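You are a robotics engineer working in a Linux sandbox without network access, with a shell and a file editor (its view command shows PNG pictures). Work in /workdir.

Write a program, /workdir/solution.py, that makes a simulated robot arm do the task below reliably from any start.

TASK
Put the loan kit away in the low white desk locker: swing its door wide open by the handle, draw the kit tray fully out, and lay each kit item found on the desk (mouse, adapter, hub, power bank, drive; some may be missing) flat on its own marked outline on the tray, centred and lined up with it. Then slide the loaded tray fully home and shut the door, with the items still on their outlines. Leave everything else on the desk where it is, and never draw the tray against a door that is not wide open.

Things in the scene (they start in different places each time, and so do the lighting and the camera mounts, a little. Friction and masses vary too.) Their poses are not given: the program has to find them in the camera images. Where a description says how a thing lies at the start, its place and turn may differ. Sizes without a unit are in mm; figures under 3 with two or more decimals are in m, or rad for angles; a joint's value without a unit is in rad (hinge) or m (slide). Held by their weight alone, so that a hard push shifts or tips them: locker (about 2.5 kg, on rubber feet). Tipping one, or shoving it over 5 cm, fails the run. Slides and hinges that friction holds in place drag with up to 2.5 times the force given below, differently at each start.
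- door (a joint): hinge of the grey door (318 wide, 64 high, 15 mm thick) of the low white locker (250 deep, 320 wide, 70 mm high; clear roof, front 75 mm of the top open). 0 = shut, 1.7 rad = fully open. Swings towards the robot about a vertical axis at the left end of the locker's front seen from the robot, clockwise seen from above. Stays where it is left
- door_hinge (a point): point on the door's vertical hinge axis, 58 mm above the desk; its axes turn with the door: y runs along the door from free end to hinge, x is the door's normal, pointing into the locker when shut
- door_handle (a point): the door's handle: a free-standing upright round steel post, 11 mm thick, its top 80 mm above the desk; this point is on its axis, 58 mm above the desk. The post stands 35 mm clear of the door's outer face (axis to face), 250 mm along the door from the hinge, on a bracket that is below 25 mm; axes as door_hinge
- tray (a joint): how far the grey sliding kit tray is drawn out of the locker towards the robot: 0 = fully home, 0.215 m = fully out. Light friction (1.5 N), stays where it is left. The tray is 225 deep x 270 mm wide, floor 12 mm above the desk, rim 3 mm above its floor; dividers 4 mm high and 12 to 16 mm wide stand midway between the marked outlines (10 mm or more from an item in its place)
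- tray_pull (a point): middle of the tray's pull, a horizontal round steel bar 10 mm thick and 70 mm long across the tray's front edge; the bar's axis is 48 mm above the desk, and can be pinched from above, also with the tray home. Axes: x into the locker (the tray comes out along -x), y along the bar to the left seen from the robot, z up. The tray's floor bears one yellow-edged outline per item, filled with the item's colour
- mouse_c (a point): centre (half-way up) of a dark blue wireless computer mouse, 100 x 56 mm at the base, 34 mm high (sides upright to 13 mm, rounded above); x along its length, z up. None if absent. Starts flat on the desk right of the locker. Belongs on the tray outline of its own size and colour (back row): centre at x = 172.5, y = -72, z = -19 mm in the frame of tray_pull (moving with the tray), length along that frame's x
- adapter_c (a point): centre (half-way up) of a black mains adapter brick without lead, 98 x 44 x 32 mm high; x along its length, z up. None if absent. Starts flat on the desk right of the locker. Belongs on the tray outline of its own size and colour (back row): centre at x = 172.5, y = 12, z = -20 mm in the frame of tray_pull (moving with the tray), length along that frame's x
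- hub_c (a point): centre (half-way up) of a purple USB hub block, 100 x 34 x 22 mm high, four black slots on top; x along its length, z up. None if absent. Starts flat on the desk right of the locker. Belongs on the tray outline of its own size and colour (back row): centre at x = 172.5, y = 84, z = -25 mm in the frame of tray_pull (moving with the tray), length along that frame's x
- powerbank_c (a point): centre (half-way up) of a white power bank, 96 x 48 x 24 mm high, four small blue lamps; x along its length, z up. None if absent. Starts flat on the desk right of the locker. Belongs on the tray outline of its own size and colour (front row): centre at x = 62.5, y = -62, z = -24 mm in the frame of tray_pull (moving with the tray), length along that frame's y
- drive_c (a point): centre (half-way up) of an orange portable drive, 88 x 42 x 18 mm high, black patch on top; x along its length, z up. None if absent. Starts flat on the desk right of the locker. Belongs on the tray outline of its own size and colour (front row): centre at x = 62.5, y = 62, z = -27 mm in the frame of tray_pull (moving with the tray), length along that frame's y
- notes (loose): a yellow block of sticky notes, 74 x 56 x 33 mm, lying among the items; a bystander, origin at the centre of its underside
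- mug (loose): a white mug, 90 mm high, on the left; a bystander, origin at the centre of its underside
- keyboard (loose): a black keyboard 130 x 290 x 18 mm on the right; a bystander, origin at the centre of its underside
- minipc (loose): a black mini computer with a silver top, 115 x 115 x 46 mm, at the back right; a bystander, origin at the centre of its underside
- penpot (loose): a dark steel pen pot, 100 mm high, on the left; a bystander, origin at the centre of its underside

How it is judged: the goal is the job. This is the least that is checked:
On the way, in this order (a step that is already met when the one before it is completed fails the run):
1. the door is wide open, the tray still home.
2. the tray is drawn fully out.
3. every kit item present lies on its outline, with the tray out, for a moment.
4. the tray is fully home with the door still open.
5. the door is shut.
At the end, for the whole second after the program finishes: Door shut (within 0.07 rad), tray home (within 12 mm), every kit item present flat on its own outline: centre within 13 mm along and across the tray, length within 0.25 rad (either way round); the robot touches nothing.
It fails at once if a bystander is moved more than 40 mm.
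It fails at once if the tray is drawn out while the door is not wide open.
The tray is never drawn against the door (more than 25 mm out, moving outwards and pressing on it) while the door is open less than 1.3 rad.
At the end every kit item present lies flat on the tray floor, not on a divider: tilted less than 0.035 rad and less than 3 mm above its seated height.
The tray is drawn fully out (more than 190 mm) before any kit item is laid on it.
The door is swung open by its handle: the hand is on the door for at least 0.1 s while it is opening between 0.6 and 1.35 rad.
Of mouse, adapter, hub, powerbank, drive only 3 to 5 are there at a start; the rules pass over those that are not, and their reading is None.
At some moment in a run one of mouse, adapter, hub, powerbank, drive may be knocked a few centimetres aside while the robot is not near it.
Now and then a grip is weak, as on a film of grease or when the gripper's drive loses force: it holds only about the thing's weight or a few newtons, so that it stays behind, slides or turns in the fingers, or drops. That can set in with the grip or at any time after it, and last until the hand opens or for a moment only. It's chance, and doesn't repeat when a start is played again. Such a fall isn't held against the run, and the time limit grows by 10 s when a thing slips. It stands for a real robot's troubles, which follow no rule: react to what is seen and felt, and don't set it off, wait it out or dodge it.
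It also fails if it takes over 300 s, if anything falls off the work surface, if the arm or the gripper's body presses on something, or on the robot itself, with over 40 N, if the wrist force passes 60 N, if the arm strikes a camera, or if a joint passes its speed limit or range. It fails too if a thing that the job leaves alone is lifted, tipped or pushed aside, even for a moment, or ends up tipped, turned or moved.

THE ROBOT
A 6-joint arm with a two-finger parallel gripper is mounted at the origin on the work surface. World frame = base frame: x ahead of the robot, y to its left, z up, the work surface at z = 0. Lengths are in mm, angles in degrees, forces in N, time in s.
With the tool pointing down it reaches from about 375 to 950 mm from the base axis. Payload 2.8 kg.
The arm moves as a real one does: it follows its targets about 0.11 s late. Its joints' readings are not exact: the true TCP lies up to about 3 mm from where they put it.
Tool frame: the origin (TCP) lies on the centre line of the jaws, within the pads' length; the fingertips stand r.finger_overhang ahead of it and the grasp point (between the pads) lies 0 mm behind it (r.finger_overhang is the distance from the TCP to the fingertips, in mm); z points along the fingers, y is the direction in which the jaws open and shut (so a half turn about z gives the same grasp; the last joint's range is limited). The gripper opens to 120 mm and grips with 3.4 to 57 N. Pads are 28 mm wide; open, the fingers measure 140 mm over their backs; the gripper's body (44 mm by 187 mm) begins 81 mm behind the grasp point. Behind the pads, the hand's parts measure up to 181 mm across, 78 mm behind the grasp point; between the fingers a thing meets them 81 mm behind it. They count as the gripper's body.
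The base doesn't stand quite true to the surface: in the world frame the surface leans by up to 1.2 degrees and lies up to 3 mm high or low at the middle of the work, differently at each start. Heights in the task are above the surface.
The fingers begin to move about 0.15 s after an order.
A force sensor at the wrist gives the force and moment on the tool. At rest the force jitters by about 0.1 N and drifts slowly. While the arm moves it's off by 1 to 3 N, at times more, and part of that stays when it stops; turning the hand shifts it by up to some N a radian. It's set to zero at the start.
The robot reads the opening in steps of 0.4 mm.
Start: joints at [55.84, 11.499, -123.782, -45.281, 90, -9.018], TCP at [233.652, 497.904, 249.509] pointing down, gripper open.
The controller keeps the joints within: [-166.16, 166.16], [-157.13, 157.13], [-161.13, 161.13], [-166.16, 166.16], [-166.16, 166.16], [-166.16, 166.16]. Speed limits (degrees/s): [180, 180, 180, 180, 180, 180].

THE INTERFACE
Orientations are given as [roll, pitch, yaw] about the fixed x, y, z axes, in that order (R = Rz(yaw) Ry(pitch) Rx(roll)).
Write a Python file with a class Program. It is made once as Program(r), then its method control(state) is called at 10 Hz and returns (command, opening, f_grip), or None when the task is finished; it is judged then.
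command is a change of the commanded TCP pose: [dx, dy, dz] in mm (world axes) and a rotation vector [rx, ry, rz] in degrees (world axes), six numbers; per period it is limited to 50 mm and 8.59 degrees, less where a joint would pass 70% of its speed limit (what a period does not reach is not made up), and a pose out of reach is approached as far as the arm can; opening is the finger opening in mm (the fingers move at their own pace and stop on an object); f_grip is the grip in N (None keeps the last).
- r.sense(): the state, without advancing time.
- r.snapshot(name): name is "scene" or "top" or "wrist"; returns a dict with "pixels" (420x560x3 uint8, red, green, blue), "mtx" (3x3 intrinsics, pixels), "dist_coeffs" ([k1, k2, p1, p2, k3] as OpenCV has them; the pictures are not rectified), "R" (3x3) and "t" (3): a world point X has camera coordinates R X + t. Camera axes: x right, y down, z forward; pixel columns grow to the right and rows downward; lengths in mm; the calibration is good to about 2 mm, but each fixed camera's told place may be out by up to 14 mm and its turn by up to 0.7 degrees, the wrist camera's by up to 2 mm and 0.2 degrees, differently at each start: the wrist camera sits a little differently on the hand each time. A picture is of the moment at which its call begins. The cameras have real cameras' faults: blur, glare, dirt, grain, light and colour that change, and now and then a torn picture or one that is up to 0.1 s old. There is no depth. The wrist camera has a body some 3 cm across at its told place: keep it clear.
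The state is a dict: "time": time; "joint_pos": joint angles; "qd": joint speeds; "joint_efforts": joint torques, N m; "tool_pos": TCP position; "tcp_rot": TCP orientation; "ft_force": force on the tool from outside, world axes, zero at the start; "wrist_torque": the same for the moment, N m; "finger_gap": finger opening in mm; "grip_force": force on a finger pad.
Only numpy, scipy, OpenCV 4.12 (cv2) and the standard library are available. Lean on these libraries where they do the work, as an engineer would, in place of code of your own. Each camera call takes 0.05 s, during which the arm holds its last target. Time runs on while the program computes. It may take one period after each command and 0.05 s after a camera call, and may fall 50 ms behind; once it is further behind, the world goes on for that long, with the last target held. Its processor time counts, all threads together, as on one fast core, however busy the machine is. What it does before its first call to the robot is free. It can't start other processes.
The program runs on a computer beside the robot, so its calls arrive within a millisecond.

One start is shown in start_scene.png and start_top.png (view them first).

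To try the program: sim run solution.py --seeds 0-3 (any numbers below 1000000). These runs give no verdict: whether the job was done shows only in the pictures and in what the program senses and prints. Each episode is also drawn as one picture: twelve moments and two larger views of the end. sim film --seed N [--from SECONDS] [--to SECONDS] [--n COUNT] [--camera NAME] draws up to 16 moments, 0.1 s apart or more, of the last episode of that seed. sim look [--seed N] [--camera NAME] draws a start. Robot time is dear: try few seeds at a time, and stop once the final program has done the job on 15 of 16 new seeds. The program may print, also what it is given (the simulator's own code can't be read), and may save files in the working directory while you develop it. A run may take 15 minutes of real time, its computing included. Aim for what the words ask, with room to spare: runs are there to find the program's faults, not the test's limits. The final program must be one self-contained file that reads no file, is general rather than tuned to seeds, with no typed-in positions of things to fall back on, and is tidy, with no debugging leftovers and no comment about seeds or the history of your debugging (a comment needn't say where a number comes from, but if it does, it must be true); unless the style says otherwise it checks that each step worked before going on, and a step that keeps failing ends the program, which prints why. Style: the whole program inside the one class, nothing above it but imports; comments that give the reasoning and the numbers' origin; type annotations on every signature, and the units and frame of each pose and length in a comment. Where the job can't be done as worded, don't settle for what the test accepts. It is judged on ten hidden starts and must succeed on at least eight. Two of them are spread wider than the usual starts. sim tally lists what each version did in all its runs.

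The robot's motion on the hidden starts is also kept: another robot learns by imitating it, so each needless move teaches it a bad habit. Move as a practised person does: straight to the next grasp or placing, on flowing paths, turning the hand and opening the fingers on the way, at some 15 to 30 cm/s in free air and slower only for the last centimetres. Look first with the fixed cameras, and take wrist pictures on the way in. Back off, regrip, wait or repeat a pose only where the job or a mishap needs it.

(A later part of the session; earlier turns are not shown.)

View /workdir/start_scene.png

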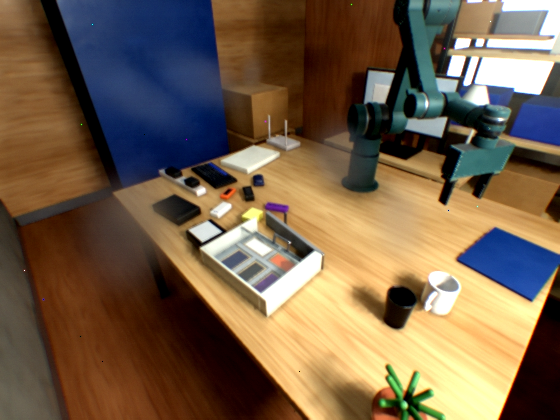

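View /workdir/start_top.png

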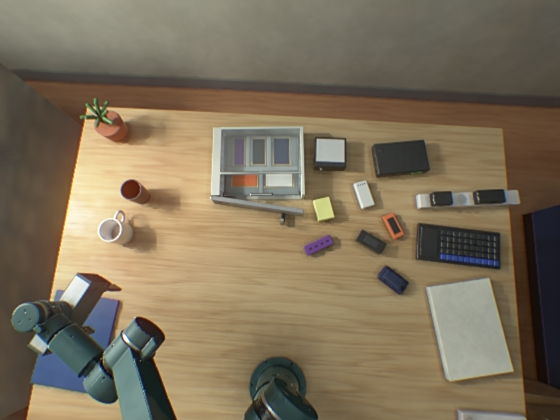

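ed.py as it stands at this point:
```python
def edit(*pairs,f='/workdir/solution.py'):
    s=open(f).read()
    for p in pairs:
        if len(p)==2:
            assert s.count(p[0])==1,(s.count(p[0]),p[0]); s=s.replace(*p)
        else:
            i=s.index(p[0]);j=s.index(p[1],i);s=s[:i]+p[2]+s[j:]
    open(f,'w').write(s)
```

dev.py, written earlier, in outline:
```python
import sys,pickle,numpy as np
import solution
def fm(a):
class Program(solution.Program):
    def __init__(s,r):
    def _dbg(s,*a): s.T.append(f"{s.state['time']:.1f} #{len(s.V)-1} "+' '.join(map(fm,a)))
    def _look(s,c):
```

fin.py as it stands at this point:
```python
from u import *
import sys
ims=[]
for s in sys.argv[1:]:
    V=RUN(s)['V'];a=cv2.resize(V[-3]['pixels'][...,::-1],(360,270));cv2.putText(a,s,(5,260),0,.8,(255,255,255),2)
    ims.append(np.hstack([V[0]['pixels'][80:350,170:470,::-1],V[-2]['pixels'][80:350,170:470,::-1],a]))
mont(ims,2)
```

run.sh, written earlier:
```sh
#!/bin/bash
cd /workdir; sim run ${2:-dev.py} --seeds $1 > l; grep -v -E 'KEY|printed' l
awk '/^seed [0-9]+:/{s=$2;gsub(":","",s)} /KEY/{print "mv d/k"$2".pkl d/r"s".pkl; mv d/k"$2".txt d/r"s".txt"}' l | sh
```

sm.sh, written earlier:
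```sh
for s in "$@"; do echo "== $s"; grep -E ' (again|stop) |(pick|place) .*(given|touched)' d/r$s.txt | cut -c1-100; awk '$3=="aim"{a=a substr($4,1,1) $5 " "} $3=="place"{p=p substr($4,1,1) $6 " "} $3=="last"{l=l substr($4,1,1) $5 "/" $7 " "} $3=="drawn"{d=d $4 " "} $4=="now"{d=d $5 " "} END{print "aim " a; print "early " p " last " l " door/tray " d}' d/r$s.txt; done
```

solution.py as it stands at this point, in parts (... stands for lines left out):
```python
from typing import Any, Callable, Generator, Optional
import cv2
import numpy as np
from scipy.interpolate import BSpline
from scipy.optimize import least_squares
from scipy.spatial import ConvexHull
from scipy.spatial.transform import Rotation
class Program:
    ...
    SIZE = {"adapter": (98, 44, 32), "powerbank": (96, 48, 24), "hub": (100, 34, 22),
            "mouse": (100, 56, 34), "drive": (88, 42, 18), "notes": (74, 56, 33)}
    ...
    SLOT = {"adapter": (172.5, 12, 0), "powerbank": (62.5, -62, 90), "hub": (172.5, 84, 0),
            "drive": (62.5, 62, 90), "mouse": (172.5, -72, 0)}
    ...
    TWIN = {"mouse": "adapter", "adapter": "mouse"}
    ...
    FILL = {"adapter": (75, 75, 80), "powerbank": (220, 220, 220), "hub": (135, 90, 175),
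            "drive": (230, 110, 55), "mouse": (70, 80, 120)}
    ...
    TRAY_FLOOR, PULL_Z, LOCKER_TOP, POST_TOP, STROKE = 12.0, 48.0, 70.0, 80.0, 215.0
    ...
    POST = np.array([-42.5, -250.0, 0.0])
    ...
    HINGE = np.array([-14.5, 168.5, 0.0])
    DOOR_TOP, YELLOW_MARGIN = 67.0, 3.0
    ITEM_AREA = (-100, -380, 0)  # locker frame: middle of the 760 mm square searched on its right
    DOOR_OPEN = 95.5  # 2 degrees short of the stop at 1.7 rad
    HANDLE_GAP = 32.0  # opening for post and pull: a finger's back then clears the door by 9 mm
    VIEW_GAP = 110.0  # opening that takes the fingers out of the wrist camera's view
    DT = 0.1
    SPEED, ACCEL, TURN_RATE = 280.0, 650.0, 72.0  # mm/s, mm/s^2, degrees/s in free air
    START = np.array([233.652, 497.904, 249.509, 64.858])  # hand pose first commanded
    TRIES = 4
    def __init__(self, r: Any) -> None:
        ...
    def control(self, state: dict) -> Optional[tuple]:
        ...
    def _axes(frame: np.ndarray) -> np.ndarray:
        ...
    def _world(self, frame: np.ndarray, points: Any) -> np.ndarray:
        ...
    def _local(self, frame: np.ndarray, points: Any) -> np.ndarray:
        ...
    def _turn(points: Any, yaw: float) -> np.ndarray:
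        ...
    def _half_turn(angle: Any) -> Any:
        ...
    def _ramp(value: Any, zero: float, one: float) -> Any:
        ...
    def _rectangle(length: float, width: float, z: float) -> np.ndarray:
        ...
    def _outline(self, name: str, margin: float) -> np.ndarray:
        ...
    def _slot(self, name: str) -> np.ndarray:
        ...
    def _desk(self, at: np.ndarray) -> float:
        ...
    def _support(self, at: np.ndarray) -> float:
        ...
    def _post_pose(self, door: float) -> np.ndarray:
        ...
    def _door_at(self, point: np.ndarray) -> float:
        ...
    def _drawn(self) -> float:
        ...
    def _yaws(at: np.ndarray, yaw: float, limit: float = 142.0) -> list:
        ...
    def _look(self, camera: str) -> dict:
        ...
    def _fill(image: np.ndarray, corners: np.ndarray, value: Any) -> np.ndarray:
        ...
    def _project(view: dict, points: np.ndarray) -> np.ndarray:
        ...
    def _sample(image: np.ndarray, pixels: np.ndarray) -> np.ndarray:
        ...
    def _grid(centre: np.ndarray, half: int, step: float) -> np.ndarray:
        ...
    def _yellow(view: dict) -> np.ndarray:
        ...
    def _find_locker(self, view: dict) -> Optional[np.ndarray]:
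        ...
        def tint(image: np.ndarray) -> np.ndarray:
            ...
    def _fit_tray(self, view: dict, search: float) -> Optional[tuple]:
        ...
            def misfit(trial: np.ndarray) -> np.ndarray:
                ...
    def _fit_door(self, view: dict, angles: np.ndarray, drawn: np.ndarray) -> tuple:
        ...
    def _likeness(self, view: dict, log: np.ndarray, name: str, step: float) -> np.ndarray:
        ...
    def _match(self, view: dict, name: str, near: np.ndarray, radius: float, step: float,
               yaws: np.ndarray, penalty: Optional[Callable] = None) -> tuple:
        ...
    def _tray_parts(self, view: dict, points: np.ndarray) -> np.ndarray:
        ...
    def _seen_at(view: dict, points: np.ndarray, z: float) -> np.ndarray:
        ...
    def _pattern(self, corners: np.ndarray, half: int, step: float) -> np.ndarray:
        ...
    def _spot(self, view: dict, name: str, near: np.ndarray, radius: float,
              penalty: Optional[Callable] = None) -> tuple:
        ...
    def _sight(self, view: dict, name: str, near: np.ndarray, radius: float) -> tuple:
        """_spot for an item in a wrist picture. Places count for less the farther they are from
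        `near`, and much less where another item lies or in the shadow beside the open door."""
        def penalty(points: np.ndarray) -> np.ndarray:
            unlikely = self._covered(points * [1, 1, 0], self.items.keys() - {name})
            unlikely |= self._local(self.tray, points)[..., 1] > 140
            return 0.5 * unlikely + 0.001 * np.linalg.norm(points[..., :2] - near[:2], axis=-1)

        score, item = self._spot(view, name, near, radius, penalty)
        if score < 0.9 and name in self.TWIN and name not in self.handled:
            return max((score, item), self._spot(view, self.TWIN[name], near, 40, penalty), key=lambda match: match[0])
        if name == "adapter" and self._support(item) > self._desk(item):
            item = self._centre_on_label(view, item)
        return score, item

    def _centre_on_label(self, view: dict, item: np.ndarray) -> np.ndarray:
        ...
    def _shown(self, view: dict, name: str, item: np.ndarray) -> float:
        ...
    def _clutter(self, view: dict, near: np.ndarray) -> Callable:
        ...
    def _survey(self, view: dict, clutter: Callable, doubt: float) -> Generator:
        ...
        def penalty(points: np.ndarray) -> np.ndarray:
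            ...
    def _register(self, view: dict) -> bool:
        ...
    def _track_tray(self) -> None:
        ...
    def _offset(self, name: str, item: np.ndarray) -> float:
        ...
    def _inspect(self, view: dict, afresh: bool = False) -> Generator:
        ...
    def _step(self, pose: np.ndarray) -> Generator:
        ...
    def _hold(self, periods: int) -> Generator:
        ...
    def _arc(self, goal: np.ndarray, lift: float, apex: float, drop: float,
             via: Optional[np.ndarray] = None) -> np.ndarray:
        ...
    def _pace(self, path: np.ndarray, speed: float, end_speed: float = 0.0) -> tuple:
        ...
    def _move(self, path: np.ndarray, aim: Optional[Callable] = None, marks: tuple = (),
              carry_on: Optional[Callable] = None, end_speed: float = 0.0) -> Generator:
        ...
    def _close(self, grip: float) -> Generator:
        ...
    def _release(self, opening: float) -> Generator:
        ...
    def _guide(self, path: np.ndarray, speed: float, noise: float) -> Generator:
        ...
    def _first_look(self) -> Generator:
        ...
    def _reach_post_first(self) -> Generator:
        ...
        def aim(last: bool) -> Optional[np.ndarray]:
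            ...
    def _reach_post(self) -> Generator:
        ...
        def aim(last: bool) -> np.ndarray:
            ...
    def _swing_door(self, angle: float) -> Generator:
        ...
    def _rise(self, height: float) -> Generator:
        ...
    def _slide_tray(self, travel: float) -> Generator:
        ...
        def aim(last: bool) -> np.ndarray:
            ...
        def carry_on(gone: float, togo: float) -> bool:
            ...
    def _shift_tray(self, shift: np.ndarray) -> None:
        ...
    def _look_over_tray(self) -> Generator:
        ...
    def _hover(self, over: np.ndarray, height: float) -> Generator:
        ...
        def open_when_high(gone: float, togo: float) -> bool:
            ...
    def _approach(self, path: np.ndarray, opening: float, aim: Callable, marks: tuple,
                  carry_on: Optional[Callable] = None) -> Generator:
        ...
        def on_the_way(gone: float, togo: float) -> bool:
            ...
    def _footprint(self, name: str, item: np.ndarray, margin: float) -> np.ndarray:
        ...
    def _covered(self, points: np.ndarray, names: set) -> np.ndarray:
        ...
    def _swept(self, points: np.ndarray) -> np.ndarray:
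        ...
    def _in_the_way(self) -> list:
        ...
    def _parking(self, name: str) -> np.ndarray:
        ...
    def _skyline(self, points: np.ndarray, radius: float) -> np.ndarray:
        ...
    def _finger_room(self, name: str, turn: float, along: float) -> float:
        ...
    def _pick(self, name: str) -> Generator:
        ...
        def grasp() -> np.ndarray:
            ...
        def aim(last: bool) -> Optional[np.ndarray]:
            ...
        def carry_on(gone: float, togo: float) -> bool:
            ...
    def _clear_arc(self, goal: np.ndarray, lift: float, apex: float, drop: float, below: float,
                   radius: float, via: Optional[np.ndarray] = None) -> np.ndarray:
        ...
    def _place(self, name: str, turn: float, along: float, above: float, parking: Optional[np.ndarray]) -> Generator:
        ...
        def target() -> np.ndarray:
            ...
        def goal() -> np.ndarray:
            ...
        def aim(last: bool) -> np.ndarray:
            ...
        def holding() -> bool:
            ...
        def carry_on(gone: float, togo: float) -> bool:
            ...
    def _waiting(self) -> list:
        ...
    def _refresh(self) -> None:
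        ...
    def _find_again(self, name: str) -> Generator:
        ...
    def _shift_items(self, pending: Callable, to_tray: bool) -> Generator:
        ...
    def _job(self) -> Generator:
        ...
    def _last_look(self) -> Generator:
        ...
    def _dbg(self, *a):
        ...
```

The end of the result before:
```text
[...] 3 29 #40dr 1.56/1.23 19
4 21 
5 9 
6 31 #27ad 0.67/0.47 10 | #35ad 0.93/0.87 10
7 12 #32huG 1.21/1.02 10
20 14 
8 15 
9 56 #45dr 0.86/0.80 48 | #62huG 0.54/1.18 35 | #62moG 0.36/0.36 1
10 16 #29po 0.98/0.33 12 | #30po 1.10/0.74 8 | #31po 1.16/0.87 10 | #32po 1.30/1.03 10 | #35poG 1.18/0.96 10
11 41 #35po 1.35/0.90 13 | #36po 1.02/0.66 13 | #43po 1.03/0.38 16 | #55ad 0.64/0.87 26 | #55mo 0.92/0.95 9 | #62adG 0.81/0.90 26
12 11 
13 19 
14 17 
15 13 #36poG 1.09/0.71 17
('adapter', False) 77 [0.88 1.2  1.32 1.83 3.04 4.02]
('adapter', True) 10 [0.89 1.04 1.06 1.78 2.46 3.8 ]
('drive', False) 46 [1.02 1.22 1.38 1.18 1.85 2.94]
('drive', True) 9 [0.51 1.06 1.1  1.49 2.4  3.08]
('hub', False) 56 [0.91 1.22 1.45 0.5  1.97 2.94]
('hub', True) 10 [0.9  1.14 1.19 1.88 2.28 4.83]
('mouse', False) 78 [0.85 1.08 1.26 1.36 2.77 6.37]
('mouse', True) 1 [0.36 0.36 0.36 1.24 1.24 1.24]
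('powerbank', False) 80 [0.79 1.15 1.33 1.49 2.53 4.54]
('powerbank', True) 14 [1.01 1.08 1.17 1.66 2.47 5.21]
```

```bash
cd /workdir; python3 - <<'E'
from ed import edit
edit(('''        if score < 0.9 and name in self.TWIN''','''        if np.linalg.norm(item[:2] - near[:2]) > 12:  # the coarse search can overlook a faint match
            unmoved = self._match(view, name, near, 7.5, 1.5, near[2:], penalty)
            score, item = max((score, item), unmoved, key=lambda match: match[0])
        if score < 0.9 and name in self.TWIN'''),('''they are from
        `near`, and''','''they are from the
        item pose `near`, and'''))
E
cat > dev2.py <<'E'
import sys,numpy as np
sys.path.insert(0,'/workdir')
import dev
class Program(dev.Program):
    t=None;n=0
    def _place(s,name,*a):
        g=np.random.default_rng()
        if s.n<2 and s.attempts[name]<=1: s.t=s.state['time']+g.uniform(.1,2.0);s.n+=1;s.w=s.state['finger_gap']
        return (yield from super()._place(name,*a))
    def control(s,st):
        o=super().control(st)
        if o and s.t and s.t<st['time']<s.t+.21 and s.held is not None: s._dbg('stop DROP');return o[0],s.w+3,o[2]
        return o
E
./run.sh 21-24 dev2.py | grep -v drawn; sh sm.sh $(seq 21 24); python3 fin.py $(seq 21 24)
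```

View /workdir/m.png

```text
seed 21: ran (3.73 s, 0.28 s of it while the program computed)
  peaks (forces smoothed over 0.04 s; joint_speed as a share of its limit): {'wrist_N': 2.84, 'joint_speed': 0.28}
    Traceback (most recent call last):
      File "/workdir/dev.py", line 17, in control
        try: o=super().control(st)
               ~~~~~~~~~~~~~~~^^^^
      File "/workdir/solution.py", line 91, in control
        return next(self.job, None)
      File "/workdir/solution.py", line 1250, in _job
        yield from self._swing_door(self.DOOR_OPEN)
      File "/workdir/solution.py", line 848, in _swing_door
        if (yield from self._reach_post() if self.measured else self._reach_post_first()) != "done":
            ^^^^^^^^^^^^^^^^^^^^^^^^^^^^^^^^^^^^^^^^^^^^^^^^^^^^^^^^^^^^^^^^^^^^^^^^^^^^
      File "/workdir/solution.py", line 823, in _reach_post_first
        result = yield from self._approach(path, self.HANDLE_GAP, aim, (235, 185, 140, 100, 65))
                 ^^^^^^^^^^^^^^^^^^^^^^^^^^^^^^^^^^^^^^^^^^^^^^^^^^^^^^^^^^^^^^^^^^^^^^^^^^^^^^^
      File "/workdir/solution.py", line 956, in _approach
        return (yield from self._move(path, aim, marks, on_the_way))
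                ^^^^^^^^^^^^^^^^^^^^^^^^^^^^^^^^^^^^^^^^^^^^^^^^^^^
      File "/workdir/solution.py", line 711, in _move
        goal = aim(not marks)
      File "/workdir/solution.py", line 819, in aim
        blocked = (last or len(frames) > 2) and self._in_the_way()
                                                ~~~~~~~~~~~~~~~~^^
      File "/workdir/solution.py", line 979, in _in_the_way
        return [name for name in self._waiting()
                                 ~~~~~~~~~~~~~^^
      File "/workdir/solution.py", line 1185, in _waiting
        return sorted(names, key=lambda name: (not self._swept(self._footprint(name, self.items[name], 0)).any(),
      File "/workdir/solution.py", line 1186, in <lambda>
        name not in self.handled, self._finger_room(name, 0) < 18))
                                  ~~~~~~~~~~~~~~~~~^^^^^^^^^
    TypeError: Program._finger_room() missing 1 required positional argument: 'along'
    
seed 22: ran (3.98 s, 0.23 s of it while the program computed)
  peaks (forces smoothed over 0.04 s; joint_speed as a share of its limit): {'wrist_N': 2.89, 'joint_speed': 0.27}
    Traceback (most recent call last):
      File "/workdir/dev.py", line 17, in control
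        try: o=super().control(st)
               ~~~~~~~~~~~~~~~^^^^
      File "/workdir/solution.py", line 91, in control
        return next(self.job, None)
      File "/workdir/solution.py", line 1250, in _job
        yield from self._swing_door(self.DOOR_OPEN)
      File "/workdir/solution.py", line 848, in _swing_door
        if (yield from self._reach_post() if self.measured else self._reach_post_first()) != "done":
            ^^^^^^^^^^^^^^^^^^^^^^^^^^^^^^^^^^^^^^^^^^^^^^^^^^^^^^^^^^^^^^^^^^^^^^^^^^^^
      File "/workdir/solution.py", line 823, in _reach_post_first
        result = yield from self._approach(path, self.HANDLE_GAP, aim, (235, 185, 140, 100, 65))
                 ^^^^^^^^^^^^^^^^^^^^^^^^^^^^^^^^^^^^^^^^^^^^^^^^^^^^^^^^^^^^^^^^^^^^^^^^^^^^^^^
      File "/workdir/solution.py", line 956, in _approach
        return (yield from self._move(path, aim, marks, on_the_way))
                ^^^^^^^^^^^^^^^^^^^^^^^^^^^^^^^^^^^^^^^^^^^^^^^^^^^
      File "/workdir/solution.py", line 711, in _move
        goal = aim(not marks)
      File "/workdir/solution.py", line 819, in aim
        blocked = (last or len(frames) > 2) and self._in_the_way()
                                                ~~~~~~~~~~~~~~~~^^
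      File "/workdir/solution.py", line 979, in _in_the_way
        return [name for name in self._waiting()
                                 ~~~~~~~~~~~~~^^
      File "/workdir/solution.py", line 1185, in _waiting
        return sorted(names, key=lambda name: (not self._swept(self._footprint(name, self.items[name], 0)).any(),
      File "/workdir/solution.py", line 1186, in <lambda>
        name not in self.handled, self._finger_room(name, 0) < 18))
                                  ~~~~~~~~~~~~~~~~~^^^^^^^^^
    TypeError: Program._finger_room() missing 1 required positional argument: 'along'
    
seed 23: ran (3.59 s, 0.34 s of it while the program computed)
  peaks (forces smoothed over 0.04 s; joint_speed as a share of its limit): {'wrist_N': 2.66, 'joint_speed': 0.26}
    Traceback (most recent call last):
      File "/workdir/dev.py", line 17, in control
        try: o=super().control(st)
               ~~~~~~~~~~~~~~~^^^^
      File "/workdir/solution.py", line 91, in control
        return next(self.job, None)
      File "/workdir/solution.py", line 1250, in _job
        yield from self._swing_door(self.DOOR_OPEN)
      File "/workdir/solution.py", line 848, in _swing_door
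        if (yield from self._reach_post() if self.measured else self._reach_post_first()) != "done":
            ^^^^^^^^^^^^^^^^^^^^^^^^^^^^^^^^^^^^^^^^^^^^^^^^^^^^^^^^^^^^^^^^^^^^^^^^^^^^
      File "/workdir/solution.py", line 823, in _reach_post_first
        result = yield from self._approach(path, self.HANDLE_GAP, aim, (235, 185, 140, 100, 65))
                 ^^^^^^^^^^^^^^^^^^^^^^^^^^^^^^^^^^^^^^^^^^^^^^^^^^^^^^^^^^^^^^^^^^^^^^^^^^^^^^^
      File "/workdir/solution.py", line 956, in _approach
        return (yield from self._move(path, aim, marks, on_the_way))
                ^^^^^^^^^^^^^^^^^^^^^^^^^^^^^^^^^^^^^^^^^^^^^^^^^^^
      File "/workdir/solution.py", line 711, in _move
        goal = aim(not marks)
      File "/workdir/solution.py", line 819, in aim
        blocked = (last or len(frames) > 2) and self._in_the_way()
                                                ~~~~~~~~~~~~~~~~^^
      File "/workdir/solution.py", line 979, in _in_the_way
        return [name for name in self._waiting()
                                 ~~~~~~~~~~~~~^^
      File "/workdir/solution.py", line 1185, in _waiting
        return sorted(names, key=lambda name: (not self._swept(self._footprint(name, self.items[name], 0)).any(),
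      File "/workdir/solution.py", line 1186, in <lambda>
        name not in self.handled, self._finger_room(name, 0) < 18))
                                  ~~~~~~~~~~~~~~~~~^^^^^^^^^
    TypeError: Program._finger_room() missing 1 required positional argument: 'along'
    
seed 24: ran (3.7 s, 0.25 s of it while the program computed)
  peaks (forces smoothed over 0.04 s; joint_speed as a share of its limit): {'wrist_N': 2.74, 'joint_speed': 0.3}
    Traceback (most recent call last):
      File "/workdir/dev.py", line 17, in control
        try: o=super().control(st)
               ~~~~~~~~~~~~~~~^^^^
      File "/workdir/solution.py", line 91, in control
        return next(self.job, None)
      File "/workdir/solution.py", line 1250, in _job
        yield from self._swing_door(self.DOOR_OPEN)
      File "/workdir/solution.py", line 848, in _swing_door
        if (yield from self._reach_post() if self.measured else self._reach_post_first()) != "done":
            ^^^^^^^^^^^^^^^^^^^^^^^^^^^^^^^^^^^^^^^^^^^^^^^^^^^^^^^^^^^^^^^^^^^^^^^^^^^^
      File "/workdir/solution.py", line 823, in _reach_post_first
        result = yield from self._approach(path, self.HANDLE_GAP, aim, (235, 185, 140, 100, 65))
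                 ^^^^^^^^^^^^^^^^^^^^^^^^^^^^^^^^^^^^^^^^^^^^^^^^^^^^^^^^^^^^^^^^^^^^^^^^^^^^^^^
      File "/workdir/solution.py", line 956, in _approach
        return (yield from self._move(path, aim, marks, on_the_way))
                ^^^^^^^^^^^^^^^^^^^^^^^^^^^^^^^^^^^^^^^^^^^^^^^^^^^
      File "/workdir/solution.py", line 711, in _move
        goal = aim(not marks)
      File "/workdir/solution.py", line 819, in aim
        blocked = (last or len(frames) > 2) and self._in_the_way()
                                                ~~~~~~~~~~~~~~~~^^
      File "/workdir/solution.py", line 979, in _in_the_way
        return [name for name in self._waiting()
                                 ~~~~~~~~~~~~~^^
      File "/workdir/solution.py", line 1185, in _waiting
        return sorted(names, key=lambda name: (not self._swept(self._footprint(name, self.items[name], 0)).any(),
      File "/workdir/solution.py", line 1186, in <lambda>
        name not in self.handled, self._finger_room(name, 0) < 18))
                                  ~~~~~~~~~~~~~~~~~^^^^^^^^^
    TypeError: Program._finger_room() missing 1 required positional argument: 'along'
    
4 run
== 21
aim 
early  last  door/tray 
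== 22
aim 
early  last  door/tray 
== 23
aim 
early  last  door/tray 
== 24
aim 
early  last  door/tray
```

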